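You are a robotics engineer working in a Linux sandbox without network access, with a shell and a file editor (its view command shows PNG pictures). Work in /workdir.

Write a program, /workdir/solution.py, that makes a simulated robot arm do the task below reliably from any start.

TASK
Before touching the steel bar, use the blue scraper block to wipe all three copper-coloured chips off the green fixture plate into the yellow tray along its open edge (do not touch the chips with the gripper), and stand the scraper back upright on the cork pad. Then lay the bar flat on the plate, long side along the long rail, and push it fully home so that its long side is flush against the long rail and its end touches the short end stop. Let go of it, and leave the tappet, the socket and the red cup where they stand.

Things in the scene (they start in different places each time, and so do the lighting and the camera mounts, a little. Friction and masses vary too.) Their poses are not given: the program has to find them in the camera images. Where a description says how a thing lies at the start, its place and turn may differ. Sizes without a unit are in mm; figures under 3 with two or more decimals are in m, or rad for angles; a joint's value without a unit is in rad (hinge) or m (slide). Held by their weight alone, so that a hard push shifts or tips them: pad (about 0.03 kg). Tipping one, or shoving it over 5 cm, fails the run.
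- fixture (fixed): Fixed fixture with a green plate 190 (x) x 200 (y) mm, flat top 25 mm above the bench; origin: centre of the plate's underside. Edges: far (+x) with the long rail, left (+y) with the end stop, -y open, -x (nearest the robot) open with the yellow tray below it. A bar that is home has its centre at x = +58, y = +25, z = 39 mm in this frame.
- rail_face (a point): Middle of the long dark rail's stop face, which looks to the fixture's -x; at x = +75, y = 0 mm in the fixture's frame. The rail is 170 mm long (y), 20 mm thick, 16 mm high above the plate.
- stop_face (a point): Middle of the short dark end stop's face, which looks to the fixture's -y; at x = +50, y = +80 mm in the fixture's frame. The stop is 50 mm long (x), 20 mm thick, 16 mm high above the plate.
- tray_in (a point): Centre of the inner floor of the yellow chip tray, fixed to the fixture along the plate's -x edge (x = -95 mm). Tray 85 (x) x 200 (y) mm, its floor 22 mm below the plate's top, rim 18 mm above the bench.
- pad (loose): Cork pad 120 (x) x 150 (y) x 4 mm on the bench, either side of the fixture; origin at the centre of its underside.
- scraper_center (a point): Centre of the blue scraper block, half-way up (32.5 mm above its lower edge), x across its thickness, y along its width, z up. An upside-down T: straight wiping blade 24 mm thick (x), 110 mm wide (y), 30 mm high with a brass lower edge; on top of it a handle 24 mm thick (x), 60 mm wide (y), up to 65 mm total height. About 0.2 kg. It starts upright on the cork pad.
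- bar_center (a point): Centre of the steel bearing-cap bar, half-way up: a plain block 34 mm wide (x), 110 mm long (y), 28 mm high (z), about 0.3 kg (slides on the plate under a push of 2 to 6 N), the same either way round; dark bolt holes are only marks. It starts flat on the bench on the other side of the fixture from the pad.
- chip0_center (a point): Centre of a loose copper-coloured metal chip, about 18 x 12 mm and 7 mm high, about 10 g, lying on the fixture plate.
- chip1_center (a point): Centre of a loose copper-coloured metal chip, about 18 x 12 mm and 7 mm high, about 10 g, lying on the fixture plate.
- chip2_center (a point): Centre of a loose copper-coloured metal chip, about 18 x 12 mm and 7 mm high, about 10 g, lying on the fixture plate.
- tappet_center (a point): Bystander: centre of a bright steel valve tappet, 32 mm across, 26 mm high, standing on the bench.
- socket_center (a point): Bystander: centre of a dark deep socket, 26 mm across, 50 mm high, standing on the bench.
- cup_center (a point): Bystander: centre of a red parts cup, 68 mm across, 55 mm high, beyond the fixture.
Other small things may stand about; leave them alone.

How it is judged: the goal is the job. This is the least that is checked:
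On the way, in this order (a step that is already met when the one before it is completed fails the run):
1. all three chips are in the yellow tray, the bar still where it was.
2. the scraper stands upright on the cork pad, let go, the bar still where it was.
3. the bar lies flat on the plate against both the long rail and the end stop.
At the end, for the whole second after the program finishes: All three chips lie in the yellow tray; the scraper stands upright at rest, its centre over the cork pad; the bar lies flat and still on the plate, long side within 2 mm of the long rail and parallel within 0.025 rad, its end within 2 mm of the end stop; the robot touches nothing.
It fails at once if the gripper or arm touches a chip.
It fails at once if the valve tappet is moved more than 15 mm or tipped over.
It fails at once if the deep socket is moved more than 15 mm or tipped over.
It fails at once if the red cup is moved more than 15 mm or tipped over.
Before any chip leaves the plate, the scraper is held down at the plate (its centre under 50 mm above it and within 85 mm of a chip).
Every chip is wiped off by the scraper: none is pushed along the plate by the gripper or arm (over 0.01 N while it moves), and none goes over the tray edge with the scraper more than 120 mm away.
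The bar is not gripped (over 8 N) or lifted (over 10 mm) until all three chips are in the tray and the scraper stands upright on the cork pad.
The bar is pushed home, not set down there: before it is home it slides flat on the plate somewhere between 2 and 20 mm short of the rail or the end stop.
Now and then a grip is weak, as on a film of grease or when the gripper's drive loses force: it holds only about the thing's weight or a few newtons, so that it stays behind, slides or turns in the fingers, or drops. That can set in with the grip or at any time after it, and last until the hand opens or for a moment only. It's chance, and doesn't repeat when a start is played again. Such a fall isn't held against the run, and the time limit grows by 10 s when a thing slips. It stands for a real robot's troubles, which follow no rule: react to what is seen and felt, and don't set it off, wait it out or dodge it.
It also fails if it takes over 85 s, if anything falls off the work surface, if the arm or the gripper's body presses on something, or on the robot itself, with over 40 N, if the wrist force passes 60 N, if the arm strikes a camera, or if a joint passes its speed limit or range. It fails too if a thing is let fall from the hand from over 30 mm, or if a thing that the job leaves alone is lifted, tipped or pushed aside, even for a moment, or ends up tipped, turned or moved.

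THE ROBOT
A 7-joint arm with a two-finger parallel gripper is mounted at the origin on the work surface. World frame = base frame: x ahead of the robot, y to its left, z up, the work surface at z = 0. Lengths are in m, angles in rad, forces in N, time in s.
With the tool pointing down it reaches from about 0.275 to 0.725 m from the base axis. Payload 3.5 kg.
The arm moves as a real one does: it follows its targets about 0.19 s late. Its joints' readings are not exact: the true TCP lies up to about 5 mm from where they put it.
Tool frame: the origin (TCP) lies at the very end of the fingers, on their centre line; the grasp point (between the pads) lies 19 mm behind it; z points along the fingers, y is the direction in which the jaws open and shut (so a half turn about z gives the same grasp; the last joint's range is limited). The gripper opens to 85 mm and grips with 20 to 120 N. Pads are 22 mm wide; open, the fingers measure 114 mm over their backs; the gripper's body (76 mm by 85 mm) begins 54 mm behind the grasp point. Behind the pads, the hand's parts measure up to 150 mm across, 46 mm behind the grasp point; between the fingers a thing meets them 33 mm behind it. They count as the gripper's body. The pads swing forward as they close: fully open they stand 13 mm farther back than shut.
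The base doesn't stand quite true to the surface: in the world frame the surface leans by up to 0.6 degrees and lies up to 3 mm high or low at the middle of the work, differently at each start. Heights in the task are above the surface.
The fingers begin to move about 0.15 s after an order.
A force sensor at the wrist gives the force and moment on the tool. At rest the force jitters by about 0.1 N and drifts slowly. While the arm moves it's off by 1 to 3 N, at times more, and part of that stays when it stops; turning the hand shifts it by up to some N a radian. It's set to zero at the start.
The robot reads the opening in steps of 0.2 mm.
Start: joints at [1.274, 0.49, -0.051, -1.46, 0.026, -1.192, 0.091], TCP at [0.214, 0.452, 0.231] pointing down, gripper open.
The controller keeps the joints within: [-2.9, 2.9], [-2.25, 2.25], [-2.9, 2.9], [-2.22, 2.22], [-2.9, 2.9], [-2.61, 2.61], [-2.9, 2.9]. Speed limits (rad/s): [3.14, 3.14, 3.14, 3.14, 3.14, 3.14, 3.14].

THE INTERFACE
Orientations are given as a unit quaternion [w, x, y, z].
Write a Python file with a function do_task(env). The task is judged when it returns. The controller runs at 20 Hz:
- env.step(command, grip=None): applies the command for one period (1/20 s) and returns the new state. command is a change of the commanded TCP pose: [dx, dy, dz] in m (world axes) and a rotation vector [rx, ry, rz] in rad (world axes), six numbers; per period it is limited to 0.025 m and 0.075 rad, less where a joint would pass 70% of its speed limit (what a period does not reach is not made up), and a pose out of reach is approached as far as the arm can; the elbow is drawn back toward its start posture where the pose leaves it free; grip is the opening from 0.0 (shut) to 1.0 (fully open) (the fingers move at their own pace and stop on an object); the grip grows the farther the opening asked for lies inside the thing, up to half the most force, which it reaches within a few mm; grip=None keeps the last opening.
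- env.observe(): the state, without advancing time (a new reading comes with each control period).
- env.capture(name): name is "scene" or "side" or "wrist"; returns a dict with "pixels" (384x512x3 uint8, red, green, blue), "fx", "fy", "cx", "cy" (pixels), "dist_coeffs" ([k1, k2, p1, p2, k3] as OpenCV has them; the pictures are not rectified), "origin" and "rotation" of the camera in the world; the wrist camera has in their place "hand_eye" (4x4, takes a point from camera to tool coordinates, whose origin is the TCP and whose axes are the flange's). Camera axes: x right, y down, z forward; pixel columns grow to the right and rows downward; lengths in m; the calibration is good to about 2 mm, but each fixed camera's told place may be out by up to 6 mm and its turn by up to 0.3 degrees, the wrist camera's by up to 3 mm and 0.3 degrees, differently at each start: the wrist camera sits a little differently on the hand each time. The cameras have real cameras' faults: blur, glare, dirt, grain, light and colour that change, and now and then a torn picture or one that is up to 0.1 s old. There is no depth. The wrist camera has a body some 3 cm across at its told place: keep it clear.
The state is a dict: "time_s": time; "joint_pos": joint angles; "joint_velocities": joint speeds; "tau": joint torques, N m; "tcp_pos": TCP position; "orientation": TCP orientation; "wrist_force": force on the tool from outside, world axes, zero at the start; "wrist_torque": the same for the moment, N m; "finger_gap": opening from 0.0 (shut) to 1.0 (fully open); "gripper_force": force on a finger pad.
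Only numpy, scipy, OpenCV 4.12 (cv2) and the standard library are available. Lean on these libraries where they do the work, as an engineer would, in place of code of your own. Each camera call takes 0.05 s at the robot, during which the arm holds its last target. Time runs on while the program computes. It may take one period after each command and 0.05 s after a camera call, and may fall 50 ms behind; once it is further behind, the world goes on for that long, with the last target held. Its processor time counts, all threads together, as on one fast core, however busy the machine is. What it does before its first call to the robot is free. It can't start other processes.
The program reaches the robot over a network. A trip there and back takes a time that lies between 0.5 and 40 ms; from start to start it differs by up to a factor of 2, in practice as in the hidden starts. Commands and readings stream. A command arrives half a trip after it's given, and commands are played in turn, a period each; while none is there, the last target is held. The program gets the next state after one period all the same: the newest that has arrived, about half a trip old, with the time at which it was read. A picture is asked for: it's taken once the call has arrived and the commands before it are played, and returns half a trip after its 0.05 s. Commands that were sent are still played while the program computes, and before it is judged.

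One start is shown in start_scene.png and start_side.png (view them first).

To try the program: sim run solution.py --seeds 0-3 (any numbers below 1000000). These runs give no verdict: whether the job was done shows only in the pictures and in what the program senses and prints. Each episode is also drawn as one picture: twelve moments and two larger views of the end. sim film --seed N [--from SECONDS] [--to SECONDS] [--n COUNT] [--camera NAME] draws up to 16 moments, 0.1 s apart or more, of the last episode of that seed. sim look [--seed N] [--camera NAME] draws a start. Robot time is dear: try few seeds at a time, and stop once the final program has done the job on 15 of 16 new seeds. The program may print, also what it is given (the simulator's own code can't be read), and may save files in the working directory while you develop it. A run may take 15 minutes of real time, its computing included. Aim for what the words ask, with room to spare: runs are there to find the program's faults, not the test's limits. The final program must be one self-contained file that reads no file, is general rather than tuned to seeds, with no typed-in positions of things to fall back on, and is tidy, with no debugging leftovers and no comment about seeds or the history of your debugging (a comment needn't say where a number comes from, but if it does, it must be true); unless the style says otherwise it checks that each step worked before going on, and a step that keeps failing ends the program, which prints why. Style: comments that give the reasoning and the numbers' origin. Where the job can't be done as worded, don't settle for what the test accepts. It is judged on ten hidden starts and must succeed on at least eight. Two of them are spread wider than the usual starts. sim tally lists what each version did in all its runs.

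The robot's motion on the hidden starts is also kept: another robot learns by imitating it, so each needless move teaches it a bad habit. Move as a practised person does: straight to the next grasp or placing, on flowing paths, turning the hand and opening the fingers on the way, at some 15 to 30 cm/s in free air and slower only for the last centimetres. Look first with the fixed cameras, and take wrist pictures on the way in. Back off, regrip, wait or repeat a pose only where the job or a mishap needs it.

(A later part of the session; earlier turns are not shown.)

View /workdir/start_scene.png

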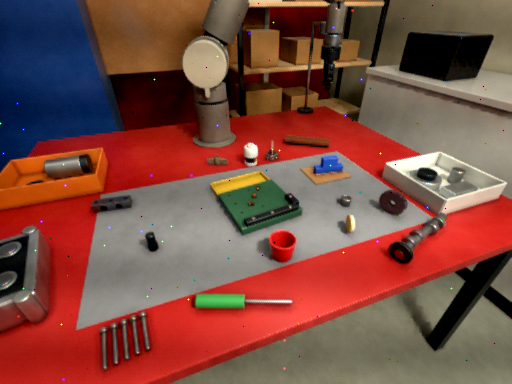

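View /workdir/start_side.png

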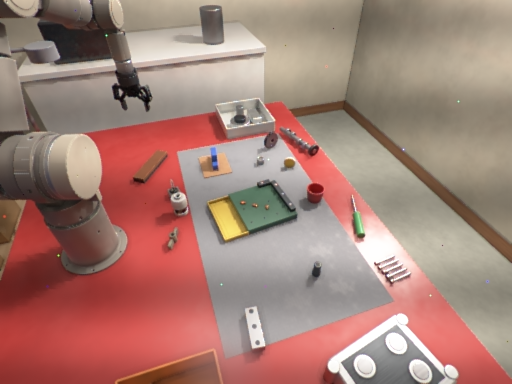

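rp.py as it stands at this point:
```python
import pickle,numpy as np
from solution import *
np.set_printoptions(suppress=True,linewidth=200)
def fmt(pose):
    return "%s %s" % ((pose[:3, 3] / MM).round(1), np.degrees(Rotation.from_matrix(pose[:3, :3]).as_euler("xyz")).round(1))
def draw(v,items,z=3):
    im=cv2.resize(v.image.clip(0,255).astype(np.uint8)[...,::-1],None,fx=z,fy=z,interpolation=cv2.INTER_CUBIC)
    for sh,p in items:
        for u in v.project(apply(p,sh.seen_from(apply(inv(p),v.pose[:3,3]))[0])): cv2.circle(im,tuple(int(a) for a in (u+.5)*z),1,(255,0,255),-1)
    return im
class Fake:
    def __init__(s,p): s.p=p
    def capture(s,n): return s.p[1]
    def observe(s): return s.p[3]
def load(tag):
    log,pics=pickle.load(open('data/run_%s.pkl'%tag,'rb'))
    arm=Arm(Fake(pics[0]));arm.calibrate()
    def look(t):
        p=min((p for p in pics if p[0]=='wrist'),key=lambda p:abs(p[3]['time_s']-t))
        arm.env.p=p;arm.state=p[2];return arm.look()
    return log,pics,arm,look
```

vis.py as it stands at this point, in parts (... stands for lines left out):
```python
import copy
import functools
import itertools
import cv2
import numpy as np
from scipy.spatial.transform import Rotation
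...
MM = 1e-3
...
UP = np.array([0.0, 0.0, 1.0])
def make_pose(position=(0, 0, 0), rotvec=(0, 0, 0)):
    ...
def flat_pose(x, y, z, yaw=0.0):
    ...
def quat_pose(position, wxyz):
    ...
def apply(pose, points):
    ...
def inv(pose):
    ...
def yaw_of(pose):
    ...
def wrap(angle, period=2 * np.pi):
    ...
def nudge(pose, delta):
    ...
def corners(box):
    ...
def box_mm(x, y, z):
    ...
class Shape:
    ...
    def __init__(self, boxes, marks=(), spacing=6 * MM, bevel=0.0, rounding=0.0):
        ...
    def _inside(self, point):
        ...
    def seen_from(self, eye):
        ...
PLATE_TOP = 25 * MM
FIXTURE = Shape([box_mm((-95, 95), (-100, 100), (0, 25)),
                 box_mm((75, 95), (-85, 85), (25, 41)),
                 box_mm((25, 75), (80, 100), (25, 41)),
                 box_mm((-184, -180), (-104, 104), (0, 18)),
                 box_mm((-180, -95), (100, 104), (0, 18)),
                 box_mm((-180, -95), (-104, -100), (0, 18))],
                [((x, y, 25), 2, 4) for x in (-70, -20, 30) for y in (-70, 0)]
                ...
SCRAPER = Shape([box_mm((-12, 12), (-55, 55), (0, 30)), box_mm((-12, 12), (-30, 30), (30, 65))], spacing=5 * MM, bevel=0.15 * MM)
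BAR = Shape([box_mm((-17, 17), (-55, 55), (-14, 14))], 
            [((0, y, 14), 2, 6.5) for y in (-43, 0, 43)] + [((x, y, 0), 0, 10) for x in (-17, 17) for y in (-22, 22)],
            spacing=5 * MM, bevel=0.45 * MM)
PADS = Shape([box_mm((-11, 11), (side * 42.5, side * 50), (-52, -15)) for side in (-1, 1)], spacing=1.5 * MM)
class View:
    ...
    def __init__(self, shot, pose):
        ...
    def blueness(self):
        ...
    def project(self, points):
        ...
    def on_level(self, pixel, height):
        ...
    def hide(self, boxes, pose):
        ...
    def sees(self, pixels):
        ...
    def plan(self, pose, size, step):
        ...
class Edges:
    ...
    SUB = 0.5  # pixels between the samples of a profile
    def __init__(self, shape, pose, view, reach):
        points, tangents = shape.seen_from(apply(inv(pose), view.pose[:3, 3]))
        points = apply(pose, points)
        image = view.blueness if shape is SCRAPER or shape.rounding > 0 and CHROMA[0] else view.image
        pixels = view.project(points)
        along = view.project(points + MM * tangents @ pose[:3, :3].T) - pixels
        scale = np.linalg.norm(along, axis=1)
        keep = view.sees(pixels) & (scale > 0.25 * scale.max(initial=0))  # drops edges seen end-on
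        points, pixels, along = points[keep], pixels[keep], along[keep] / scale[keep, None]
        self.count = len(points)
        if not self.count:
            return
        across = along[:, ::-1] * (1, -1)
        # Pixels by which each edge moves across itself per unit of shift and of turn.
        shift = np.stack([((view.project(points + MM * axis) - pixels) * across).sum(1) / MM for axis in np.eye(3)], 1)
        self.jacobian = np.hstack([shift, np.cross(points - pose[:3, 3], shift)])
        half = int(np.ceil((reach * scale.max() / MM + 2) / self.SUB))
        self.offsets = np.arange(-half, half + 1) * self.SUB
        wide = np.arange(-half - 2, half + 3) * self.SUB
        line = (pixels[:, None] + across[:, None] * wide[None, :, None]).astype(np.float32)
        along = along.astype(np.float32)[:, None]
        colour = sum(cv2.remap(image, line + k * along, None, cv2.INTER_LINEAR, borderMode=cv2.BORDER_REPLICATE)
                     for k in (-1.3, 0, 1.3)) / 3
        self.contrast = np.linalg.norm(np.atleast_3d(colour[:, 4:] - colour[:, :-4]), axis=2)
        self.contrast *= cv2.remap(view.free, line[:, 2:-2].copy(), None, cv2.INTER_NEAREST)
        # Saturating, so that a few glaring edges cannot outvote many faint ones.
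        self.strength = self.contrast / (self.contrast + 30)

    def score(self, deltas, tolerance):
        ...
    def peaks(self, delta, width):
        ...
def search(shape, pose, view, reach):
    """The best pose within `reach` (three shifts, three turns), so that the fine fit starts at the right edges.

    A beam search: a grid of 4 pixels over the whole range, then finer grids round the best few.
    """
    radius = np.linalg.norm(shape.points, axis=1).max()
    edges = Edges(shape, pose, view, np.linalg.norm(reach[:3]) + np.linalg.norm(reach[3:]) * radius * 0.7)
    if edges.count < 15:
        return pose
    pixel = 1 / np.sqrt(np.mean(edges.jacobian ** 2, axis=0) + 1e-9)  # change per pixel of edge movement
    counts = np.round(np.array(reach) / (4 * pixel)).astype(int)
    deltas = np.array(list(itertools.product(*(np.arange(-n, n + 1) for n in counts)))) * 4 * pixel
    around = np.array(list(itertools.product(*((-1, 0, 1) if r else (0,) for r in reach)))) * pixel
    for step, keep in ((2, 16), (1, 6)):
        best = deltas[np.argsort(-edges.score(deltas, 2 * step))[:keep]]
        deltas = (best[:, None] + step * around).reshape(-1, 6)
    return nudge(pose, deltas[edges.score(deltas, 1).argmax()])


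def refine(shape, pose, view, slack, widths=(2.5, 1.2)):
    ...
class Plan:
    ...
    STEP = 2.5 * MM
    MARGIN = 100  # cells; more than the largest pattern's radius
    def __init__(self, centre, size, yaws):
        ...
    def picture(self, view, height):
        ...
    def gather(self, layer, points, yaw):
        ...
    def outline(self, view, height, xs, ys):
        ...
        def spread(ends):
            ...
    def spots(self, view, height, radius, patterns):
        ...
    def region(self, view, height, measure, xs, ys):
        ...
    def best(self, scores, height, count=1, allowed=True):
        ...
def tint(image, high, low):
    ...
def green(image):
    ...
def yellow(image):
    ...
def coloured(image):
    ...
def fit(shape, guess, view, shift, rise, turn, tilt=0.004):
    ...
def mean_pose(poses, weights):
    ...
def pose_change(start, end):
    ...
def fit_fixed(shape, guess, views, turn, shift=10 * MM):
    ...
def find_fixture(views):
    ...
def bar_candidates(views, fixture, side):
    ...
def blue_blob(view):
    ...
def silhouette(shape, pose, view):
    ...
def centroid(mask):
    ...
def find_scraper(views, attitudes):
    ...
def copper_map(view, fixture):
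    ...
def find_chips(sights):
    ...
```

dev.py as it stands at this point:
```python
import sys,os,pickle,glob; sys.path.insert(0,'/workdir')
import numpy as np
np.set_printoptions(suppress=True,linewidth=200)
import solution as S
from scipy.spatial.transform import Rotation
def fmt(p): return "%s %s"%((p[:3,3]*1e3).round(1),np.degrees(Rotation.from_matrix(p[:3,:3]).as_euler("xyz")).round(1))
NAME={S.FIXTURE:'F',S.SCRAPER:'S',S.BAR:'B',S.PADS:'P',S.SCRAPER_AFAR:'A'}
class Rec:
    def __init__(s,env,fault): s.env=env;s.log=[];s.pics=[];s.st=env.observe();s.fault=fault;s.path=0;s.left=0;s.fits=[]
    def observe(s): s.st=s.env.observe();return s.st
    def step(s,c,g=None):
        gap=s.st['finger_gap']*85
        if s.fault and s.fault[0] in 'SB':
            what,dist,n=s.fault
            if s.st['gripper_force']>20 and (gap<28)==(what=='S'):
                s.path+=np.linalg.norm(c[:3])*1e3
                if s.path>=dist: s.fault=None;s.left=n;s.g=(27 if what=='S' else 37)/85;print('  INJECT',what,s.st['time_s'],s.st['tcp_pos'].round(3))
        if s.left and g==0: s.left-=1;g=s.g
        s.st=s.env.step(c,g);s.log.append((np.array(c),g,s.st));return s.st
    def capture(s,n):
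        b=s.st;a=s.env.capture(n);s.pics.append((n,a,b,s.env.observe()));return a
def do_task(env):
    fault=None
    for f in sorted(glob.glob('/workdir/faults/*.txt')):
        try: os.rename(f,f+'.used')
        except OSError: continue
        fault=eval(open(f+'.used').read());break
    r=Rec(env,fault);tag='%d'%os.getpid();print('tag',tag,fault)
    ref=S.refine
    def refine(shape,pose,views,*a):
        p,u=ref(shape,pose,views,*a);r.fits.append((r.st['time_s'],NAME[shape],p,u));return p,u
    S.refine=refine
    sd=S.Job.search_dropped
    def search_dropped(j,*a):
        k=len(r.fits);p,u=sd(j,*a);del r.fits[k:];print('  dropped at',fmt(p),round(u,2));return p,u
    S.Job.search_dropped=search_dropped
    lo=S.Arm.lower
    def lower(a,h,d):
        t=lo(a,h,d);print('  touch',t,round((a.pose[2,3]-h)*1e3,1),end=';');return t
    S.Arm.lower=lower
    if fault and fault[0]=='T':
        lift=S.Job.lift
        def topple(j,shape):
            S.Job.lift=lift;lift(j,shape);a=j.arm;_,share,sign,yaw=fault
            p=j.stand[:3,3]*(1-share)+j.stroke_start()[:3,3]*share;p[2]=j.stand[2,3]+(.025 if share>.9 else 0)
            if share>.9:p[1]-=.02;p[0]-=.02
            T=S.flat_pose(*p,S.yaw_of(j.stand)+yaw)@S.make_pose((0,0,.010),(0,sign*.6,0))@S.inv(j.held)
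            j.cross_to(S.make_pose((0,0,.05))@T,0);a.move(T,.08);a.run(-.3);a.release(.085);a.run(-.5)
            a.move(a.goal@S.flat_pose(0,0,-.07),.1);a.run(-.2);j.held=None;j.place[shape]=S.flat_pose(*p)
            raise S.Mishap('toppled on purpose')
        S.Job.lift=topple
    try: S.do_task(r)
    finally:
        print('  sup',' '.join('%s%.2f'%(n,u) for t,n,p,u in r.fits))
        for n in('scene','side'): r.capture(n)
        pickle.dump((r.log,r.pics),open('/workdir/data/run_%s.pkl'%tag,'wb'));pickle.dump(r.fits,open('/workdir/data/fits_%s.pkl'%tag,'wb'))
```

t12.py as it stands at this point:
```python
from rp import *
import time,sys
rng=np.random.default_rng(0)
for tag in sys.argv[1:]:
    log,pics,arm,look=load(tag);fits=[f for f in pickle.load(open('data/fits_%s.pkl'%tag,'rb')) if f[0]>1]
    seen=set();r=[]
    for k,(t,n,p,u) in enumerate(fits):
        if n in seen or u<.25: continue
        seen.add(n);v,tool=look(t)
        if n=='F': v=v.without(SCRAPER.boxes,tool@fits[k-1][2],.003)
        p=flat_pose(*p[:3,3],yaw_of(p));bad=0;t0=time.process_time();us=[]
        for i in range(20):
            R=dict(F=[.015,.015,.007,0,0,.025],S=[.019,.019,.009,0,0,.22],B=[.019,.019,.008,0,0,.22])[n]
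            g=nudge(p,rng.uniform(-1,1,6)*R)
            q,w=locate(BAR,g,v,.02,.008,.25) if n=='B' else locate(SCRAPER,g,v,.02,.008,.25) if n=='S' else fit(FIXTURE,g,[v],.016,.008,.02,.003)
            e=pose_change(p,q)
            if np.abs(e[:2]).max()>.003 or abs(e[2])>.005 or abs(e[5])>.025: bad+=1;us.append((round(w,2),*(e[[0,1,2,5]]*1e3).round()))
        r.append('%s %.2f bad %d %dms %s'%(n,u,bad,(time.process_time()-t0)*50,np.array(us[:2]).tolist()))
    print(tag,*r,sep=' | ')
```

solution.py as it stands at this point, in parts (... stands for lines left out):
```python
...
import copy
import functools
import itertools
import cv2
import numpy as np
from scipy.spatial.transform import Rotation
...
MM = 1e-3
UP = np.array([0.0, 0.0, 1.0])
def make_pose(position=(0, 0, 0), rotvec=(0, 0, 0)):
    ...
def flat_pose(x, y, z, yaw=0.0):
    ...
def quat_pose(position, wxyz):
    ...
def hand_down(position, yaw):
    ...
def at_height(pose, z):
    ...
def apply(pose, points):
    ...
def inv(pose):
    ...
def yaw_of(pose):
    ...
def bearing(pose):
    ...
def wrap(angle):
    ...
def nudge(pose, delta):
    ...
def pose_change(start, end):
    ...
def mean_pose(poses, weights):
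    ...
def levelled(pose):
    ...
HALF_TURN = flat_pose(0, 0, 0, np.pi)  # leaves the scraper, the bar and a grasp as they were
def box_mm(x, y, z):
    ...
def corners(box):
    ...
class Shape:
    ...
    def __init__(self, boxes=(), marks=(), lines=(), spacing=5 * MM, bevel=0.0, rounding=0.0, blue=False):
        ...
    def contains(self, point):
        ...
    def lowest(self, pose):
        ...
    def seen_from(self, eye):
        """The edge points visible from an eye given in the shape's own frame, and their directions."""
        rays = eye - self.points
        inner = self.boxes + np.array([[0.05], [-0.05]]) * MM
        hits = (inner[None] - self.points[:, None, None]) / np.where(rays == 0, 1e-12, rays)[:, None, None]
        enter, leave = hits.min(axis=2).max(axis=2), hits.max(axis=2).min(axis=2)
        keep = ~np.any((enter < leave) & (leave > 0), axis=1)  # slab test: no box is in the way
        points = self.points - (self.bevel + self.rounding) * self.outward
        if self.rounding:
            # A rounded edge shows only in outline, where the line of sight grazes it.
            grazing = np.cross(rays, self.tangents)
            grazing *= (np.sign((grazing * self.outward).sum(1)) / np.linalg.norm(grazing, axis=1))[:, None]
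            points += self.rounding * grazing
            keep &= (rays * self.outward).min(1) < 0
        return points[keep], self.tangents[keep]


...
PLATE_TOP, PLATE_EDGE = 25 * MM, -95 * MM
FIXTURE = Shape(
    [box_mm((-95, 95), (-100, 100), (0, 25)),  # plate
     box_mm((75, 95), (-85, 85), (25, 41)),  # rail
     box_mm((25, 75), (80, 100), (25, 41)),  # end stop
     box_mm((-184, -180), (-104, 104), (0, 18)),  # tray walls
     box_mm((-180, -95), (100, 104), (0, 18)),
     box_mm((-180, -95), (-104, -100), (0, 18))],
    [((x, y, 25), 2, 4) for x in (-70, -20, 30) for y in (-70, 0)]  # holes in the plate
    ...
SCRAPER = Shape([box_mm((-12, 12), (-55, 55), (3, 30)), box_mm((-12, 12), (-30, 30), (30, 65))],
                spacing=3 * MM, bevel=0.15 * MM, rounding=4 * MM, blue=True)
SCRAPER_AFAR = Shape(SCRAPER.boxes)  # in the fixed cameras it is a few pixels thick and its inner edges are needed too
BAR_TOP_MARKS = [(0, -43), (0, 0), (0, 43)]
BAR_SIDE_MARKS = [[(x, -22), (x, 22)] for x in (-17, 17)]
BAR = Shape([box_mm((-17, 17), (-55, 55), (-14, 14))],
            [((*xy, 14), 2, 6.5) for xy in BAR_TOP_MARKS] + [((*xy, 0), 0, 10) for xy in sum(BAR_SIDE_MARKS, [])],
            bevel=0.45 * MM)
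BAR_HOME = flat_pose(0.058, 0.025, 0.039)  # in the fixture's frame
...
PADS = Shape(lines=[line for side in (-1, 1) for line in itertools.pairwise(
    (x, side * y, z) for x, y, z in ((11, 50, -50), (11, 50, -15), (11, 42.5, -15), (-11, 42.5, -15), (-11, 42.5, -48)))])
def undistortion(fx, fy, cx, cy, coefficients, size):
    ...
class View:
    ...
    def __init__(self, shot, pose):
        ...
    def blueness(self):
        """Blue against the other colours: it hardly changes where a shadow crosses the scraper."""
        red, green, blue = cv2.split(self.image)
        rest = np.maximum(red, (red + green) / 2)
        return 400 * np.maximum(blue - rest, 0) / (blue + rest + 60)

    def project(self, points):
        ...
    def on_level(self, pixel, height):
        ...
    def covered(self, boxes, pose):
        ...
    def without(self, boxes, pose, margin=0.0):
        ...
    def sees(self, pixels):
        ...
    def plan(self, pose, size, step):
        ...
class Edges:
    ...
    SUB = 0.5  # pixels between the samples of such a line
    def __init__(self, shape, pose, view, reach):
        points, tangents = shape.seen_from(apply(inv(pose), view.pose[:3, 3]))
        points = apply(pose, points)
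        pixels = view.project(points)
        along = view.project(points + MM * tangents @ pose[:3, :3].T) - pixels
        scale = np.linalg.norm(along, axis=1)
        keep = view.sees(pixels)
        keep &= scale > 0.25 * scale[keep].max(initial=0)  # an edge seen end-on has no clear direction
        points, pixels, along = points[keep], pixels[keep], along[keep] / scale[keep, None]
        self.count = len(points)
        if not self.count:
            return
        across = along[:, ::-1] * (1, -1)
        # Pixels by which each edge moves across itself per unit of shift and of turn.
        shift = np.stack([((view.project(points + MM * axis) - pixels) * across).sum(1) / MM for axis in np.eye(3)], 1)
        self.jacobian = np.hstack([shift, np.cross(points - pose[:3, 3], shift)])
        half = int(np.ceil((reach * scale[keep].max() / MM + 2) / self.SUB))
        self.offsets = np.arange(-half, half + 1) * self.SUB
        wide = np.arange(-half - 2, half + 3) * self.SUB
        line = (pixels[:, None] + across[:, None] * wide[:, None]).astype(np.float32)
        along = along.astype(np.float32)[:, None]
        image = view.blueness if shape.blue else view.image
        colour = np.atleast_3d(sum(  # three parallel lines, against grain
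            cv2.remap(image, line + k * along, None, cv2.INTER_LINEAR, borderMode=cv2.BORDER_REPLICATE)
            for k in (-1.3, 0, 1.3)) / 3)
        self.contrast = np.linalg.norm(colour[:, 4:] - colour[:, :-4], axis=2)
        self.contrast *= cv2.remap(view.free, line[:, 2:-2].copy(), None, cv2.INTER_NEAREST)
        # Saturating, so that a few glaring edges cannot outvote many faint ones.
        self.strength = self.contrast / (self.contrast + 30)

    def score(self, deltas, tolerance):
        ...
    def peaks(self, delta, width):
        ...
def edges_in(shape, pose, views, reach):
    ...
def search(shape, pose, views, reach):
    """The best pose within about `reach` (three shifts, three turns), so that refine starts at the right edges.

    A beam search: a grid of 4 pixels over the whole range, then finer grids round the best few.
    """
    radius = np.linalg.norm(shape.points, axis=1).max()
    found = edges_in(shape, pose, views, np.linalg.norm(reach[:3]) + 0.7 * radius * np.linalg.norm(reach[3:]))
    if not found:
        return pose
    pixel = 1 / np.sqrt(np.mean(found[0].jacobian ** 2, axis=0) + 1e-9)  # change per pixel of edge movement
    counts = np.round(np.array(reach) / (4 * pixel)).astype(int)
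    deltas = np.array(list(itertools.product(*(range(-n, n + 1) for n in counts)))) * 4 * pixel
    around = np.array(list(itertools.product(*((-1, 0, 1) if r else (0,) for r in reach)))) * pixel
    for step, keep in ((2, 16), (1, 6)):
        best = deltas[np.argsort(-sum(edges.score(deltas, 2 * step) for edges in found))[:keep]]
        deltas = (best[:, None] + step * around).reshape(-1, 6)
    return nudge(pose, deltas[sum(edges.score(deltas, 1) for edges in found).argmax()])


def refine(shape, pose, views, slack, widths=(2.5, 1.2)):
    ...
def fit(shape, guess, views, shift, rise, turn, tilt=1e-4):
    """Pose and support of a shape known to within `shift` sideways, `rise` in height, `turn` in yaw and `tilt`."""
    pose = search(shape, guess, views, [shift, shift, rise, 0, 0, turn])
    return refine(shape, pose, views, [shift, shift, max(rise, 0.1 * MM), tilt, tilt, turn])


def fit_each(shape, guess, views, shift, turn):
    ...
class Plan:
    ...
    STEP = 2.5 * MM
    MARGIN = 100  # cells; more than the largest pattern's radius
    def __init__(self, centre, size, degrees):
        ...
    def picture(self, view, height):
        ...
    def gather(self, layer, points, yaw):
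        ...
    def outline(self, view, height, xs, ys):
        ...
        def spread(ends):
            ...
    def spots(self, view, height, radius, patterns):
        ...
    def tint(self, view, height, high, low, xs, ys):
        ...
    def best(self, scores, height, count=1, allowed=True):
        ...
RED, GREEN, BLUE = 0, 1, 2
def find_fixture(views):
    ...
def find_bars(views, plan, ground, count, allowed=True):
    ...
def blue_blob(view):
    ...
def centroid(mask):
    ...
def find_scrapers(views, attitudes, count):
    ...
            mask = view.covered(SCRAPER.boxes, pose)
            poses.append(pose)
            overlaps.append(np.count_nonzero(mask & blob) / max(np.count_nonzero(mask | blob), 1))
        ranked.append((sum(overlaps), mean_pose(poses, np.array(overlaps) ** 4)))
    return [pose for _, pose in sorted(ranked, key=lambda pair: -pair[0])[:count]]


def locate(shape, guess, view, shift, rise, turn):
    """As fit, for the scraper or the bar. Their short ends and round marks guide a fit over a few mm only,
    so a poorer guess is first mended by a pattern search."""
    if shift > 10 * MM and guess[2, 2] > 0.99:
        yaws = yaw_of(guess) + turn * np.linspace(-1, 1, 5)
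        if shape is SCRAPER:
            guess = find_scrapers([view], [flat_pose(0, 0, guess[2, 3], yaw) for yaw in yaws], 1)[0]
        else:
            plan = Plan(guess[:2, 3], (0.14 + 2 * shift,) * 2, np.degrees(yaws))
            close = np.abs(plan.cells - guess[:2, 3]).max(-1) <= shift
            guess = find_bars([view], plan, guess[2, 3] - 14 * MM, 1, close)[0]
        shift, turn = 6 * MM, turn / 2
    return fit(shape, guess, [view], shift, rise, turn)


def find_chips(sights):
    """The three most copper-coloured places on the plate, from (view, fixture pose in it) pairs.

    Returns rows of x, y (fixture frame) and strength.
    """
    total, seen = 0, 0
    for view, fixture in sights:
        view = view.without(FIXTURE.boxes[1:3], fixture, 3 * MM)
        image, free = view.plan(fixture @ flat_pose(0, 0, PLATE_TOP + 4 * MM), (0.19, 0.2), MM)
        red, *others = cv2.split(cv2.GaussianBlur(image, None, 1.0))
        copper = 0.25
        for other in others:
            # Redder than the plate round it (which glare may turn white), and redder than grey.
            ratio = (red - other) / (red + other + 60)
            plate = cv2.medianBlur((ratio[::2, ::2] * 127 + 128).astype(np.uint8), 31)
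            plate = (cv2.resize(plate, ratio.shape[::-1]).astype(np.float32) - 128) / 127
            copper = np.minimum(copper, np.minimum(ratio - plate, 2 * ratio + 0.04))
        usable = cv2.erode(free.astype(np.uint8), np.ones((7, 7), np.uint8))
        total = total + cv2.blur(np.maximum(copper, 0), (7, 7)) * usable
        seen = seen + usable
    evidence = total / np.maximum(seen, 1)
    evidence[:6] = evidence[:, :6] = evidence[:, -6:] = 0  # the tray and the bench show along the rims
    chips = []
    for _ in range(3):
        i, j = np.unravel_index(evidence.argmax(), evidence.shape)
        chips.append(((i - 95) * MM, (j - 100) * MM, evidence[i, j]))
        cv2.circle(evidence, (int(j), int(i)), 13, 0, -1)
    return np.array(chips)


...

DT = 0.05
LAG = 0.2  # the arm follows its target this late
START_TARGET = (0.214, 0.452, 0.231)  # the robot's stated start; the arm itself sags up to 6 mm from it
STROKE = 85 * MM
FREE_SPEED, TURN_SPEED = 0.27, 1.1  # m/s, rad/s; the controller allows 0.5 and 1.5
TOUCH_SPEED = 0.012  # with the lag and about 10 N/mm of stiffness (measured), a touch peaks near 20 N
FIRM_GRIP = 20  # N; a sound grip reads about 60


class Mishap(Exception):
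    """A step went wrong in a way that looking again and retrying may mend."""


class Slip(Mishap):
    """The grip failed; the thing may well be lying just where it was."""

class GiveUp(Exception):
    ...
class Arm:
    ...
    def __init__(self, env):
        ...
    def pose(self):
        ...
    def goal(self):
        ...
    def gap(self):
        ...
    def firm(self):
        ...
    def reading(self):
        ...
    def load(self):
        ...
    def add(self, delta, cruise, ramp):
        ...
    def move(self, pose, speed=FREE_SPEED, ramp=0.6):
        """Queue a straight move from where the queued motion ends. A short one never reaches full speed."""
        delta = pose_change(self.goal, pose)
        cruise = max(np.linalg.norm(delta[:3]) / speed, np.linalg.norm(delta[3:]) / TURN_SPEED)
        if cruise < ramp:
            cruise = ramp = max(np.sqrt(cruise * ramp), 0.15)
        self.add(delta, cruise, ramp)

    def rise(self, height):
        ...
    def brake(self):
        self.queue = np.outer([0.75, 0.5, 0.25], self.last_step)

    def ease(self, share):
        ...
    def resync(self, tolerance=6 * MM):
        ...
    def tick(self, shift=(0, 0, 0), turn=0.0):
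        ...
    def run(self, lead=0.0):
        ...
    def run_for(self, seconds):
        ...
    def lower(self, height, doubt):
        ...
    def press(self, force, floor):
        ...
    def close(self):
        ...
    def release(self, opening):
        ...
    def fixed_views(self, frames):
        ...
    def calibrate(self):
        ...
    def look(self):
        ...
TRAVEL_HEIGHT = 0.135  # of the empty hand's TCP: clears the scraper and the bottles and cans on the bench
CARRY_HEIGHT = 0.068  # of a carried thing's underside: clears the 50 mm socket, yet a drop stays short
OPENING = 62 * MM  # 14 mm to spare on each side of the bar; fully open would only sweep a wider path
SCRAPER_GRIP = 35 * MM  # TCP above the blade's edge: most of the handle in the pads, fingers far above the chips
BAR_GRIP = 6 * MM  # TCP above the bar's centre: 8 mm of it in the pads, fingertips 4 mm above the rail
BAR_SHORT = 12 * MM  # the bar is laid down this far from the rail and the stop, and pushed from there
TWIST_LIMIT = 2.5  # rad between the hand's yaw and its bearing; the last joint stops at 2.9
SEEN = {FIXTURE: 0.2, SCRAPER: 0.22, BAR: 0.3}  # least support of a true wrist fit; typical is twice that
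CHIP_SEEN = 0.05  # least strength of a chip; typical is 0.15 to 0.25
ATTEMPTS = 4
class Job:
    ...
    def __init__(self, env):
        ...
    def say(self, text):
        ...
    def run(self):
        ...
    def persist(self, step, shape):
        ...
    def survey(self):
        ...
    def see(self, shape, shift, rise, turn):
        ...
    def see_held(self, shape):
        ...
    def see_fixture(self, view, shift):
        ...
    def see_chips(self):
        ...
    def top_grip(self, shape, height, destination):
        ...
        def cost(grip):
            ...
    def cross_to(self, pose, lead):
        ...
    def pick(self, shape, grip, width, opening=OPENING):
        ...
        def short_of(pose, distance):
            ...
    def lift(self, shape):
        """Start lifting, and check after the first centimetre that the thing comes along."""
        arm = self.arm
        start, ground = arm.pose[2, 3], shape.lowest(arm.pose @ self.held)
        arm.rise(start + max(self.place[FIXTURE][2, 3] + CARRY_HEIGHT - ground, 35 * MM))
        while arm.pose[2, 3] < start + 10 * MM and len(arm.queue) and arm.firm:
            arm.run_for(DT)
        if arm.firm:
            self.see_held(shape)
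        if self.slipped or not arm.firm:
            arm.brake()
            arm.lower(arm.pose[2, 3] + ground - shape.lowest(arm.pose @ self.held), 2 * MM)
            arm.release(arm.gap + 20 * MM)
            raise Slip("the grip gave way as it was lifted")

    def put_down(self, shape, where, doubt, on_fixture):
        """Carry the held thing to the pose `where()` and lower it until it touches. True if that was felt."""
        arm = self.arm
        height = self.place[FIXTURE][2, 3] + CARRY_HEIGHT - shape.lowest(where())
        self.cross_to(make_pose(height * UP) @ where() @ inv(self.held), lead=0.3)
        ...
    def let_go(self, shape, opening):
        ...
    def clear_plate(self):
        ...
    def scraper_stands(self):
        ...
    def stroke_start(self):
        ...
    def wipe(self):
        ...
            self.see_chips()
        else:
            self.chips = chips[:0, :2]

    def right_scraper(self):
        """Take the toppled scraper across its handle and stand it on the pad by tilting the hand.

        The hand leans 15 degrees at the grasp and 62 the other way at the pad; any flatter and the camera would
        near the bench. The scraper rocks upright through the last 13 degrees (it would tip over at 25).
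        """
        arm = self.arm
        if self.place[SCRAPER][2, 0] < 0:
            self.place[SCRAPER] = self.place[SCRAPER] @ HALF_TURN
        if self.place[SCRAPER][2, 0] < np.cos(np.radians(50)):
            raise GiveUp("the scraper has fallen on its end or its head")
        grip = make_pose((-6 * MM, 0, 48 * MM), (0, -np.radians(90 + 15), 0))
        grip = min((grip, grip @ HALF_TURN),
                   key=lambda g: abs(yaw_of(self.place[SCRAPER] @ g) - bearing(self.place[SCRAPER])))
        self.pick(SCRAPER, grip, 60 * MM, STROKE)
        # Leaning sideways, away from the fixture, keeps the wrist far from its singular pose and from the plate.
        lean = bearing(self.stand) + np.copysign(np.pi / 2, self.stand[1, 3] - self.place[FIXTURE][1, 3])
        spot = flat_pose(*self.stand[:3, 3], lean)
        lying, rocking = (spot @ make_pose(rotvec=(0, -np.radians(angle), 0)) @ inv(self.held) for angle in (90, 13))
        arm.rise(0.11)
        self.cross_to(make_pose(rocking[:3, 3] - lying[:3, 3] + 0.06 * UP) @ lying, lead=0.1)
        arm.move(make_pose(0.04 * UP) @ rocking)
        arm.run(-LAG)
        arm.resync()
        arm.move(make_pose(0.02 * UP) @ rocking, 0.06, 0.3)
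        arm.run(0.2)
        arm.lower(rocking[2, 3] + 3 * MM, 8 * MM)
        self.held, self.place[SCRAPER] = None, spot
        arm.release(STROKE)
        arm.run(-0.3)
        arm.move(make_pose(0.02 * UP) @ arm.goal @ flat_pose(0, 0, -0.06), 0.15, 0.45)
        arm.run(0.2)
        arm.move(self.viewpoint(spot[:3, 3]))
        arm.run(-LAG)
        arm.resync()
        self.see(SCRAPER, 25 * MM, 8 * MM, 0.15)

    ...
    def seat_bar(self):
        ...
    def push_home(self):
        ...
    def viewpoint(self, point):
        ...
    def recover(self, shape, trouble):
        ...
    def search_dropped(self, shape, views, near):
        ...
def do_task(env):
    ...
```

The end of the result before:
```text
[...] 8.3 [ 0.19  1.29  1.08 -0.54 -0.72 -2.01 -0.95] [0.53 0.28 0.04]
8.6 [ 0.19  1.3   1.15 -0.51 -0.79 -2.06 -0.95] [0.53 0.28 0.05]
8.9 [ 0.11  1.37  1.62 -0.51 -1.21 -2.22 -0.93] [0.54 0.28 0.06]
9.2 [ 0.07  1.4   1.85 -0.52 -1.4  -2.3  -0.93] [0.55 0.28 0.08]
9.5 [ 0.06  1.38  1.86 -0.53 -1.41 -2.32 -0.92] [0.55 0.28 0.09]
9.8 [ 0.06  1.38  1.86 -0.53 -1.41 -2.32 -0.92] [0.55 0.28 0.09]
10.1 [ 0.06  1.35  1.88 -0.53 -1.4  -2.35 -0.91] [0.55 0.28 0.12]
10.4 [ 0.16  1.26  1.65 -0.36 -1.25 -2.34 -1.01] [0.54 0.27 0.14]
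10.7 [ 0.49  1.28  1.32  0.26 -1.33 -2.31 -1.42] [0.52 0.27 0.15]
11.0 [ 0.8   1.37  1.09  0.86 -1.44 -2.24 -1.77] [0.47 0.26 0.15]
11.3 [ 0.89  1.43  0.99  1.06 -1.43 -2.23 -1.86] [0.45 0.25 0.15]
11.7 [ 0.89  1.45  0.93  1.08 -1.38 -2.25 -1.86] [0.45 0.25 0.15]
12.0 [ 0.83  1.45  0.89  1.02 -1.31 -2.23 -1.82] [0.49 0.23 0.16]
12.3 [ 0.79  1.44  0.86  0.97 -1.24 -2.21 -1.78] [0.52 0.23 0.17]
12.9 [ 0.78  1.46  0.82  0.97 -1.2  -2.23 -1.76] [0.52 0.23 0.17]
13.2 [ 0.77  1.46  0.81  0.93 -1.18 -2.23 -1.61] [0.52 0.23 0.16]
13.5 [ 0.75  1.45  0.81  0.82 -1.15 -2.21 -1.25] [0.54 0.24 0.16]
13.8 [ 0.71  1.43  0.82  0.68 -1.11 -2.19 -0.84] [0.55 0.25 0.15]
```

```bash
cd /workdir; python3 - <<'E'
from rp import *
import glob
from scipy.optimize import least_squares
S=[s for f in glob.glob('data/run_*') for c,g,s in pickle.load(open(f,'rb'))[0][::12]]
P=np.array([s['tcp_pos'] for s in S]);T=np.array([quat_pose(s['tcp_pos'],s['orientation'])[:3,:3] for s in S]);Q=np.array([s['joint_pos'] for s in S])
def rot(ax,q): return Rotation.from_rotvec(np.outer(q,np.eye(3)[ax])).as_matrix()
import itertools
best=[]
for sg in itertools.product((1,-1),repeat=6):
    Rs=[np.tile(np.eye(3),(len(Q),1,1))]
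    for k,(ax,s) in enumerate(zip((2,1,2,1,2,1,2),(1,)+sg)): Rs.append(Rs[-1]@rot(ax,s*Q[:,k]))
    best.append((np.std(np.transpose(Rs[-1],(0,2,1))@T,axis=0).sum(),sg,Rs))
e,sg,Rs=min(best,key=lambda b:b[0]);print(e,sg,(Rs[-1][0].T@T[0]).round(2))
A=np.concatenate([Rs[k] for k in(1,3,5,7)],2).reshape(-1,12);x=np.linalg.lstsq(A,P.ravel(),rcond=None)[0];print(x.reshape(4,3).round(4),np.std(A@x-P.ravel()))
print(Q[Q[:,3]<0][:,3].max(),np.abs(Q).max(0))
E
```

```text
2.794585149428933e-14 (1, 1, -1, 1, -1, 1) [[-1. -0.  0.]
 [ 0. -1. -0.]
 [ 0. -0.  1.]]
[[ 0.      0.1194  0.3447]
 [ 0.     -0.0993  0.4167]
 [-0.     -0.0761  0.3311]
 [-0.     -0.      0.3611]] 5.47139300595891e-16
-0.38576228663275947 [1.27451147 2.09434782 1.87978556 2.01818889 1.41102864 2.41700218 2.62507044]
```

```bash
cd /workdir; python3 - <<'E'
s=open('solution.py').read()
def rep(a,b):
    global s
    assert s.count(a)==1,(s.count(a),a)
    s=s.replace(a,b)
rep('''    deltas = np.array(list(itertools.product(*(range(-n, n + 1) for n in counts)))) * 4 * pixel
''','''    deltas = np.array(list(itertools.product(*(range(-n, n + 1) for n in counts)))) * 4 * pixel
    deltas = deltas.clip(np.negative(reach), reach)
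''')
rep("deltas = (best[:, None] + step * around).reshape(-1, 6)","deltas = (best[:, None] + step * around).reshape(-1, 6).clip(np.negative(reach), reach)")
rep("The best pose within about `reach`","The best pose within `reach`")
rep('''    pose = search(shape, guess, views, [shift, shift, rise, 0, 0, turn])
    return refine(shape, pose, views, [shift, shift, max(rise, 0.1 * MM), tilt, tilt, turn])
''','''    pose = search(shape, guess, views, [shift, shift, rise, 0, 0, turn])
    pose, support = refine(shape, pose, views, [shift, shift, max(rise, 0.1 * MM), tilt, tilt, turn])
    # Height shows only in apparent size, so a fit to the wrong edges gives itself away by a wild height.
    return pose, support * (abs(pose[2, 3] - guess[2, 3]) < rise + 8 * MM)
''')
a=s.index("def locate(");b=s.index("def find_chips(")
s=s[:a]+'''def locate(shape, guess, view, shift, rise, turn):
    """As fit, for the scraper or the bar, whose short ends and round marks guide a fit over a few mm only."""
    if shift > 10 * MM and shape is SCRAPER:
        # Its long sides settle the yaw and the place across; the place along it is then tried in steps.
        rough = at_height(fit(shape, guess, [view], shift, 0, turn)[0], guess[2, 3])
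        along = (inv(rough) @ guess)[1, 3] + shift * np.linspace(-0.75, 0.75, 4)
        return max((fit(shape, rough @ flat_pose(0, y, 0), [view], 6 * MM, rise, 0.05) for y in along),
                   key=lambda result: result[1])
    if shift > 10 * MM and guess[2, 2] > 0.99:
        plan = Plan(guess[:2, 3], (0.14 + 2 * shift,) * 2, np.degrees(yaw_of(guess) + turn * np.linspace(-1, 1, 5)))
        close = np.abs(plan.cells - guess[:2, 3]).max(-1) <= shift
        guess, shift, turn = find_bars([view], plan, guess[2, 3] - 14 * MM, 1, close)[0], 6 * MM, turn / 2
    return fit(shape, guess, [view], shift, rise, turn)


'''+s[b:]
rep('''FIRM_GRIP = 20  # N; a sound grip reads about 60
''','''FIRM_GRIP = 20  # N; a sound grip reads about 60
# From a fit of the reported TCP to the joint angles. The straight arm reaches 0.748 from shoulder to wrist.
SHOULDER, HAND_LENGTH, WRIST_REACH = np.array([0, 0, 0.345]), 0.361, 0.742
''')
rep('''        delta = pose_change(self.goal, pose)
        cruise''','''        wrist = apply(pose, (0, 0, -HAND_LENGTH)) - SHOULDER
        # A goal out of reach is drawn in: the elbow could snap through its straight pose and hang downward.
        pose = make_pose(wrist * min(WRIST_REACH / np.linalg.norm(wrist) - 1, 0)) @ pose
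        delta = pose_change(self.goal, pose)
        cruise''')
rep('''        self.queue = np.outer([0.75, 0.5, 0.25], self.last_step)
''','''        """Stop smoothly; a descent is stopped at once, as something may now lie under the fingers."""
        self.queue = np.outer([0.75, 0.5, 0.25], self.last_step)
        if self.last_step[2] < 0:
            self.queue[:, 2] = max(self.pose[2, 3] - self.target[2, 3], 0), 0, 0
''')
rep('''        if self.slipped or not arm.firm:
            arm.brake()
            arm.lower(arm.pose[2, 3] + ground - shape.lowest(arm.pose @ self.held), 2 * MM)
            arm.release(arm.gap + 20 * MM)
''','''        if self.slipped or not arm.firm:
            if arm.target[2, 3] < start + 20 * MM:  # it has hardly left the ground
                arm.ease(1.0)
            else:
                arm.brake()
                arm.run(-LAG)
                self.see_held(shape)
                arm.lower(arm.pose[2, 3] + ground - shape.lowest(arm.pose @ self.held), 5 * MM)
            self.held = None
            arm.release(arm.gap + 20 * MM)
''')
a=s.index("        The hand leans 15 degrees");b=s.index("        arm.rise(0.11)")
s=s[:a]+'''        The hand turns it through 77 degrees; it rocks upright through the last 13 (it would tip over at 25).
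        """
        arm = self.arm
        if self.place[SCRAPER][2, 0] < 0:
            self.place[SCRAPER] = self.place[SCRAPER] @ HALF_TURN
        if self.place[SCRAPER][2, 0] < np.cos(np.radians(50)):
            raise GiveUp("the scraper has fallen on its end or its head")
        # At the pad the hand leans sideways and a little toward the base: in reach, and far from a singular wrist.
        outer_side = np.sign(self.stand[1, 3] - self.place[FIXTURE][1, 3])
        if self.place[SCRAPER][:2, 2] @ self.place[SCRAPER][:2, 3] > 0:
            # Handle away from the base: the camera ends on top, so the hand may lie almost flat, over the plate.
            grip = make_pose((-6 * MM, 0, 48 * MM), (0, -np.radians(90), 0))
            lean = -outer_side * np.radians(120)
        else:
            # The last joint's range puts the camera underneath: lean 15 degrees now, to need only 62 at the pad.
            grip = make_pose((-6 * MM, 0, 48 * MM), (0, -np.radians(90 + 15), 0)) @ HALF_TURN
            lean = outer_side * np.radians(100)
        self.pick(SCRAPER, grip, 60 * MM, STROKE)
        spot = flat_pose(*self.stand[:3, 3], bearing(self.stand) + lean)
        lying, rocking = (spot @ make_pose(rotvec=(0, -np.radians(angle), 0)) @ inv(self.held) for angle in (90, 13))
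'''+s[b:]
open('solution.py','w').write(s)
s=open('dev.py').read()
rep("a.move(a.goal@S.flat_pose(0,0,-.07),.1);a.run(-.2);","a.move(S.make_pose((0,0,.07))@a.goal,.1);a.run(-.2);")
rep("T=S.flat_pose(*p,S.yaw_of(j.stand)+yaw)@S.make_pose((0,0,.010),(0,sign*.6,0))@S.inv(j.held)","""T=S.flat_pose(*p,S.yaw_of(j.stand)+yaw)@S.make_pose((0,0,.010),(0,sign*.6,0))@S.inv(j.held)
            if sign>0:
                T=S.flat_pose(*p,S.yaw_of(j.stand)+yaw)@S.make_pose((0,0,.002))@S.inv(j.held)
                j.cross_to(S.make_pose((0,0,.05))@T,0);a.move(T,.08);a.run(-.3);a.release(.085);a.run(-.3)
                T=S.make_pose((0,0,.010))@T;a.move(T);a.run(0);T=S.flat_pose(*p,S.yaw_of(j.stand)+yaw)[:3,0]*.075
                a.free_steps=-50;a.move(S.make_pose(T+(0,0,.0))@a.goal,.05);a.run(-.4)
                a.move(S.make_pose((0,0,.07))@a.goal,.1);a.run(-.2);j.held=None;j.place[shape]=S.flat_pose(*(p+T*.7))
                raise S.Mishap('pushed over on purpose')""")
open('dev.py','w').write(s)
s=open('t12.py').read()
rep("        seen.add(n);v,tool=look(t)\n","        seen.add(n);v,tool=look(t)\n        if tag=='6728' and n=='S': p=flat_pose(.4078,-.390,.003,.268)\n")
open('t12.py','w').write(s)
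E
OPENBLAS_NUM_THREADS=1 python3 t12.py 22386 22388 22392 22395 29864 29866 29868 29865 6728 6729 6731
```

```text
22386 | S 0.36 bad 0 41ms [] | F 0.29 bad 0 28ms [] | B 0.45 bad 0 13ms []
22388 | S 0.49 bad 0 26ms [] | F 0.46 bad 0 17ms [] | B 0.68 bad 0 11ms []
22392 | S 0.57 bad 0 26ms [] | F 0.40 bad 0 16ms [] | B 0.68 bad 0 11ms []
22395 | S 0.52 bad 0 26ms [] | F 0.39 bad 0 21ms [] | B 0.68 bad 0 11ms []
29864 | S 0.60 bad 0 26ms [] | F 0.42 bad 0 18ms [] | B 0.69 bad 0 11ms []
29866 | S 0.60 bad 0 26ms [] | F 0.50 bad 0 18ms [] | B 0.69 bad 0 13ms []
29868 | S 0.52 bad 0 26ms [] | F 0.39 bad 0 19ms [] | B 0.69 bad 0 11ms []
29865 | S 0.49 bad 0 25ms [] | F 0.42 bad 0 18ms [] | B 0.65 bad 0 11ms []
6728 | S 0.33 bad 0 26ms [] | F 0.43 bad 0 22ms [] | B 0.64 bad 0 11ms []
6729 | S 0.59 bad 1 43ms [[0.31, -23.0, -8.0, -15.0, -5.0]] | F 0.38 bad 0 30ms [] | B 0.55 bad 0 18ms []
6731 | S 0.58 bad 0 43ms [] | F 0.27 bad 0 30ms [] | B 0.61 bad 0 13ms []
```

```bash
cd /workdir; python3 - <<'E'
s=open('solution.py').read()
def rep(a,b):
    global s
    assert s.count(a)==1,(s.count(a),a)
    s=s.replace(a,b)
rep('''        points = self.points - (self.bevel + self.rounding) * self.outward
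        if self.rounding:
            # A rounded edge shows only in outline, where the line of sight grazes it.
            grazing = np.cross(rays, self.tangents)
            grazing *= (np.sign((grazing * self.outward).sum(1)) / np.linalg.norm(grazing, axis=1))[:, None]
            points += self.rounding * grazing
            keep &= (rays * self.outward).min(1) < 0
        return points[keep], self.tangents[keep]
''','''        points, tangents = self.points - (self.bevel + self.rounding) * self.outward, self.tangents
        if self.rounding:
            # A rounded edge shows only in outline, where the line of sight grazes it.
            # Its tangents are turned so that the thing lies on the same side of them all.
            keep &= (rays * self.outward).min(1) < 0
            tangents = tangents * np.where((np.cross(rays, tangents) * self.outward).sum(1) < 0, -1, 1)[:, None]
            grazing = np.cross(rays, tangents)
            points += self.rounding * grazing / np.linalg.norm(grazing, axis=1, keepdims=True)
        return points[keep], tangents[keep]
''')
rep('''        colour = np.atleast_3d(sum(  # three parallel lines, against grain
            cv2.remap(image, line + k * along, None, cv2.INTER_LINEAR, borderMode=cv2.BORDER_REPLICATE)
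            for k in (-1.3, 0, 1.3)) / 3)
        self.contrast = np.linalg.norm(colour[:, 4:] - colour[:, :-4], axis=2)
''','''        colour = sum(cv2.remap(image, line + k * along, None, cv2.INTER_LINEAR, borderMode=cv2.BORDER_REPLICATE)
                     for k in (-1.3, 0, 1.3)) / 3  # three parallel lines, against grain
        change = colour[:, :-4] - colour[:, 4:]
        # Blue must be on the inside; other things may be lighter or darker than what is behind them.
        self.contrast = np.maximum(change, 0) if shape.blue else np.linalg.norm(change, axis=2)
''')
open('solution.py','w').write(s)
E
OPENBLAS_NUM_THREADS=1 python3 t12.py 22386 22388 22392 22395 29864 29866 29868 29865 6728 6729 6731 | cut -d'|' -f1,2
cat > t13.py <<'E'
from rp import *
for tag in '22386 22388 22392 22395 29864 29866 29868 29865 6728 6729 6731'.split():
    log,pics,arm,look=load(tag);r=[]
    for t,n,p,u in pickle.load(open('data/fits_%s.pkl'%tag,'rb')):
        if n=='S' and t>1 and p[2,2]**2>.99:
            v,tool=look(t)
            if np.linalg.norm(p[:2,3])<.1:p=tool@p
            q,w=fit(SCRAPER,p,[v],.004,.008,.03);r.append('%.2f>%.2f %.0f'%(u,w,(q-p)[2,3]*1e3))
    print(tag,*r,sep=' | ')
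E
python3 t13.py
```

```text
22386 | S 0.36 bad 0 45ms [] 
22388 | S 0.49 bad 0 43ms [] 
22392 | S 0.57 bad 0 30ms [] 
22395 | S 0.52 bad 0 43ms [] 
29864 | S 0.60 bad 0 26ms [] 
29866 | S 0.60 bad 0 42ms [] 
29868 | S 0.52 bad 0 38ms [] 
29865 | S 0.49 bad 0 33ms [] 
6728 | S 0.33 bad 0 42ms [] 
6729 | S 0.59 bad 0 44ms [] 
6731 | S 0.58 bad 0 43ms [] 
22386 | 0.36>0.34 0 | 0.39>0.39 1 | 0.31>0.30 0 | 0.27>0.28 0 | 0.29>0.29 0 | 0.29>0.29 0 | 0.36>0.36 0
22388 | 0.49>0.49 0 | 0.50>0.50 0 | 0.47>0.47 0 | 0.49>0.49 0 | 0.48>0.48 1 | 0.52>0.52 0 | 0.47>0.47 0 | 0.46>0.45 0 | 0.37>0.37 0 | 0.38>0.38 0 | 0.46>0.46 0 | 0.53>0.52 0
22392 | 0.57>0.56 0 | 0.51>0.51 0 | 0.44>0.44 0 | 0.44>0.44 0 | 0.47>0.46 0 | 0.45>0.45 0 | 0.49>0.48 0
22395 | 0.52>0.50 1 | 0.50>0.50 0 | 0.45>0.44 0 | 0.40>0.40 0 | 0.38>0.37 0 | 0.46>0.46 0 | 0.48>0.47 1
29864 | 0.60>0.60 -0 | 0.52>0.52 -0 | 0.48>0.47 -0 | 0.45>0.45 0 | 0.45>0.40 -1 | 0.50>0.51 -0 | 0.48>0.48 -0
29866 | 0.60>0.60 -0 | 0.58>0.58 0 | 0.55>0.55 0 | 0.42>0.43 0 | 0.49>0.49 0 | 0.58>0.58 0 | 0.57>0.57 0
29868 | 0.52>0.52 -0 | 0.43>0.43 0 | 0.51>0.51 0 | 0.45>0.45 0 | 0.42>0.42 0 | 0.45>0.45 -0 | 0.33>0.33 -0 | 0.32>0.32 -0 | 0.40>0.40 -0 | 0.41>0.40 -2 | 0.47>0.47 -0 | 0.46>0.46 0
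29865 | 0.49>0.49 0 | 0.46>0.46 1 | 0.40>0.41 -0 | 0.34>0.33 -0 | 0.35>0.33 5 | 0.35>0.35 -0 | 0.35>0.36 -0 | 0.47>0.47 0 | 0.46>0.46 0
6728 | 0.33>0.00 34 | 0.18>0.17 1 | 0.18>0.15 2 | 0.35>0.29 -4 | 0.48>0.48 -0 | 0.44>0.44 -0 | 0.47>0.47 1 | 0.35>0.35 0 | 0.43>0.43 -0 | 0.44>0.44 0
6729 | 0.59>0.59 -1 | 0.52>0.53 0 | 0.43>0.43 0 | 0.29>0.28 -0 | 0.57>0.57 -0 | 0.47>0.47 0 | 0.47>0.47 0 | 0.48>0.47 0 | 0.44>0.44 -0 | 0.43>0.43 -0 | 0.40>0.40 0 | 0.40>0.39 -1 | 0.44>0.43 0 | 0.56>0.56 -0
6731 | 0.58>0.58 0 | 0.56>0.57 0 | 0.52>0.53 0 | 0.49>0.49 0 | 0.58>0.57 -0 | 0.57>0.57 0 | 0.53>0.53 -0 | 0.54>0.55 0 | 0.46>0.46 0 | 0.40>0.40 0 | 0.54>0.54 0 | 0.56>0.56 -0
```

```bash
cd /workdir; sed -i 's/return 400 \* np.maximum(blue - rest, 0)/return 600 * np.maximum(blue - rest, 0)/' solution.py
python3 - <<'E'
s=open('dev.py').read()
s=s.replace("if s.path>=dist:","if (eval(dist,dict(c=c,z=s.st['tcp_pos'][2],path=s.path)) if isinstance(dist,str) else s.path>=dist):")
open('dev.py','w').write(s)
E
rm faults/*; echo "('T',.3,1,0)" > faults/a.txt; echo "('B',2,8)" > faults/b.txt; echo "('S','z<.07 and c[0]<-.006',8)" > faults/c.txt;  echo "('B','path>150 and z<.072 and c[2]<0',1)" > faults/d.txt; echo "('B','path>150 and z<.05 and c[1]>.0008',30)" > faults/e.txt; echo "('S','path>600 and z>.09',3)" > faults/f.txt; sim run dev.py --seeds 19-24
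```

```text
seed 19: ran (29.51 s, 0.47 s of it while the program computed)
  peaks (forces smoothed over 0.04 s; joint_speed as a share of its limit): {'wrist_N': 16.6, 'joint_speed': 0.28}
  printed:
    tag 14895 ('B', 2, 8)
      4.9 s  clear_plate: the grip gave way as it was lifted
      touch True 4.4; 11.1 s  the plate is clear
      touch True 5.2; 14.4 s  the scraper stands on its pad
      INJECT B 19.4167 [ 0.343 -0.259  0.016]
     19.9 s  seat_bar: the grip gave way as it was lifted
      touch True -1.5; 28.1 s  the bar is home: 0.0 mm from the rail, 0.1 mm from the stop, 0.000 rad askew
      sup P0.37 F0.44 F0.40 A0.56 A0.45 B0.50 B0.45 B0.18 B0.18 B0.29 B0.08 S0.59 S0.69 S0.69 S0.70 S0.36 S0.61 S0.59 S0.59 S0.60 S0.57 F0.37 S0.46 S0.62 S0.61 B0.65 B0.58 B0.59 B0.59 B0.59 B0.50 F0.35 F0.33 B0.60
seed 20: ran (54.12 s, 0.85 s of it while the program computed)
  peaks (forces smoothed over 0.04 s; joint_speed as a share of its limit): {'wrist_N': 22.51, 'joint_speed': 0.65}
  printed:
    tag 14899 ('T', 0.3, 1, 0)
     12.3 s  clear_plate: pushed over on purpose
      dropped at [501.7  94.3  11.3] [-172.6   88.3 -151.5] 0.56
      touch True 5.0;  touch True -2.2; 37.8 s  the plate is clear
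      touch True -0.2; 41.6 s  the scraper stands on its pad
      touch True 0.4; 52.7 s  the bar is home: -0.3 mm from the rail, 0.0 mm from the stop, 0.003 rad askew
      sup P0.38 F0.35 F0.39 A0.43 A0.36 B0.48 B0.50 B0.27 B0.22 B0.23 B0.31 S0.62 S0.43 S0.52 S0.67 S0.67 S0.57 S0.53 S0.56 S0.23 S0.60 S0.60 S0.60 S0.39 S0.37 S0.26 S0.37 S0.37 S0.23 S0.65 S0.35 S0.64 S0.64 S0.54 S0.59 S0.57 S0.61 S0.47 F0.34 S0.53 S0.59 S0.57 B0.67 B0.53 B0.52 B0.49 F0.33 F0.39 B0.66
seed 21: ran (42.78 s, 1.93 s of it while the program computed)
  peaks (forces smoothed over 0.04 s; joint_speed as a share of its limit): {'wrist_N': 21.05, 'joint_speed': 0.7}
  printed:
    tag 14896 ('B', 'path>150 and z<.072 and c[2]<0', 1)
      3.4 s  clear_plate: it is not where it was expected
      dropped at [510.6 248.4  -0.1] [  0.   -0.  161.3] 0.44
      touch True -1.9; 14.5 s  the plate is clear
      touch True -0.1; 18.4 s  the scraper stands on its pad
      INJECT B 26.9083 [ 0.685 -0.087  0.069]
     27.3 s  seat_bar: it slipped out of the fingers
     27.4 s  seat_bar: the hand bumped into something
      dropped at [ 385.1 -461.7   -8.7] [  6.6  66.7 -82. ] 0.31
     34.7 s  seat_bar: it is not where it was expected
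      dropped at [ 341.9 -415.9   -1.1] [ 22.4 -69.7 -23.3] 0.33
     41.1 s  seat_bar: it is not where it was expected
    Stopped: seat_bar failed 4 times, the last because it is not where it was expected.
      sup P0.38 F0.16 F0.31 A0.05 A0.22 B0.16 B0.49 B0.10 B0.15 B0.10 B0.19 S0.13 S0.01 S0.01 S0.14 S0.14 S0.10 S0.02 S0.01 S0.12 S0.14 S0.67 S0.67 S0.67 S0.67 S0.42 S0.60 S0.57 S0.56 F0.33 S0.45 S0.59 S0.55 B0.62 B0.47 B0.44 B0.46 F0.40 B0.00 B0.00 B0.12 B0.12
seed 22: ran (30.86 s, 0.37 s of it while the program computed)
  peaks (forces smoothed over 0.04 s; joint_speed as a share of its limit): {'wrist_N': 22.12, 'joint_speed': 0.32}
  printed:
    tag 14898 ('S', 'z<.07 and c[0]<-.006', 8)
      touch True 0.9;  INJECT S 8.375 [ 0.559 -0.091  0.056]
      8.8 s  clear_plate: the grip gave way during the stroke
      touch True 1.8; 14.3 s  the plate is clear
      touch True 0.8; 18.3 s  the scraper stands on its pad
      touch True -0.5; 29.4 s  the bar is home: -0.3 mm from the rail, -0.0 mm from the stop, 0.001 rad askew
      sup P0.36 F0.43 F0.39 A0.50 A0.44 B0.42 B0.57 B0.31 B0.39 B0.22 B0.12 S0.57 S0.63 S0.66 S0.66 S0.44 S0.55 S0.52 S0.52 F0.35 S0.49 S0.47 S0.46 S0.52 S0.50 F0.33 S0.43 S0.51 S0.56 B0.62 B0.53 B0.46 B0.53 F0.36 F0.37 B0.66
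seed 23: ran (30.22 s, 0.72 s of it while the program computed)
  peaks (forces smoothed over 0.04 s; joint_speed as a share of its limit): {'wrist_N': 26.76, 'joint_speed': 0.32}
  printed:
    tag 20345 ('B', 'path>150 and z<.05 and c[1]>.0008', 30)
      touch True -1.8; 12.3 s  the plate is clear
      touch True -0.1; 16.4 s  the scraper stands on its pad
      touch True 0.6;  INJECT B 25.2167 [ 0.619 -0.023  0.047]
     28.7 s  the bar is home: 0.1 mm from the rail, -0.5 mm from the stop, 0.000 rad askew
      sup P0.44 F0.41 F0.45 A0.44 A0.46 B0.41 B0.40 B0.22 B0.31 B0.20 B0.11 S0.43 S0.38 S0.44 S0.44 S0.42 S0.53 S0.48 S0.36 F0.30 S0.39 S0.47 S0.52 B0.46 B0.43 B0.44 B0.47 F0.44 F0.47 B0.47
seed 24: stopped at 19.60 s: the force at the wrist passed 60 N (19.6 s, 0.88 s of it while the program computed)
  peaks (forces smoothed over 0.04 s; joint_speed as a share of its limit): {'wrist_N': 61.1, 'joint_speed': 0.67}
  printed:
    tag 20458 ('S', 'path>600 and z>.09', 3)
      touch True -0.8; 11.6 s  the plate is clear
      INJECT S 11.9 [ 0.514 -0.075  0.097]
     12.3 s  clear_plate: it slipped out of the fingers
      dropped at [ 492.3 -117.9   23.9] [141.7  75.6 -36. ] 0.39
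     19.5 s  clear_plate: the hand bumped into something
      sup P0.39 F0.40 F0.44 A0.41 A0.38 B0.48 B0.53 B0.31 B0.32 B0.29 B0.28 S0.45 S0.41 S0.51 S0.56 S0.52 S0.51 S0.47 S0.28 F0.37 S0.31 S0.50 S0.26 S0.52 S0.52 S0.30 S0.51
seed 19 drawn, picture: /workdir/pics/film_40_19.png
seed 20 drawn, picture: /workdir/pics/film_40_20.png
seed 21 drawn, picture: /workdir/pics/film_40_21.png
seed 22 drawn, picture: /workdir/pics/film_40_22.png
seed 23 drawn, picture: /workdir/pics/film_40_23.png
seed 24 drawn, picture: /workdir/pics/film_40_24.png
6 run
```

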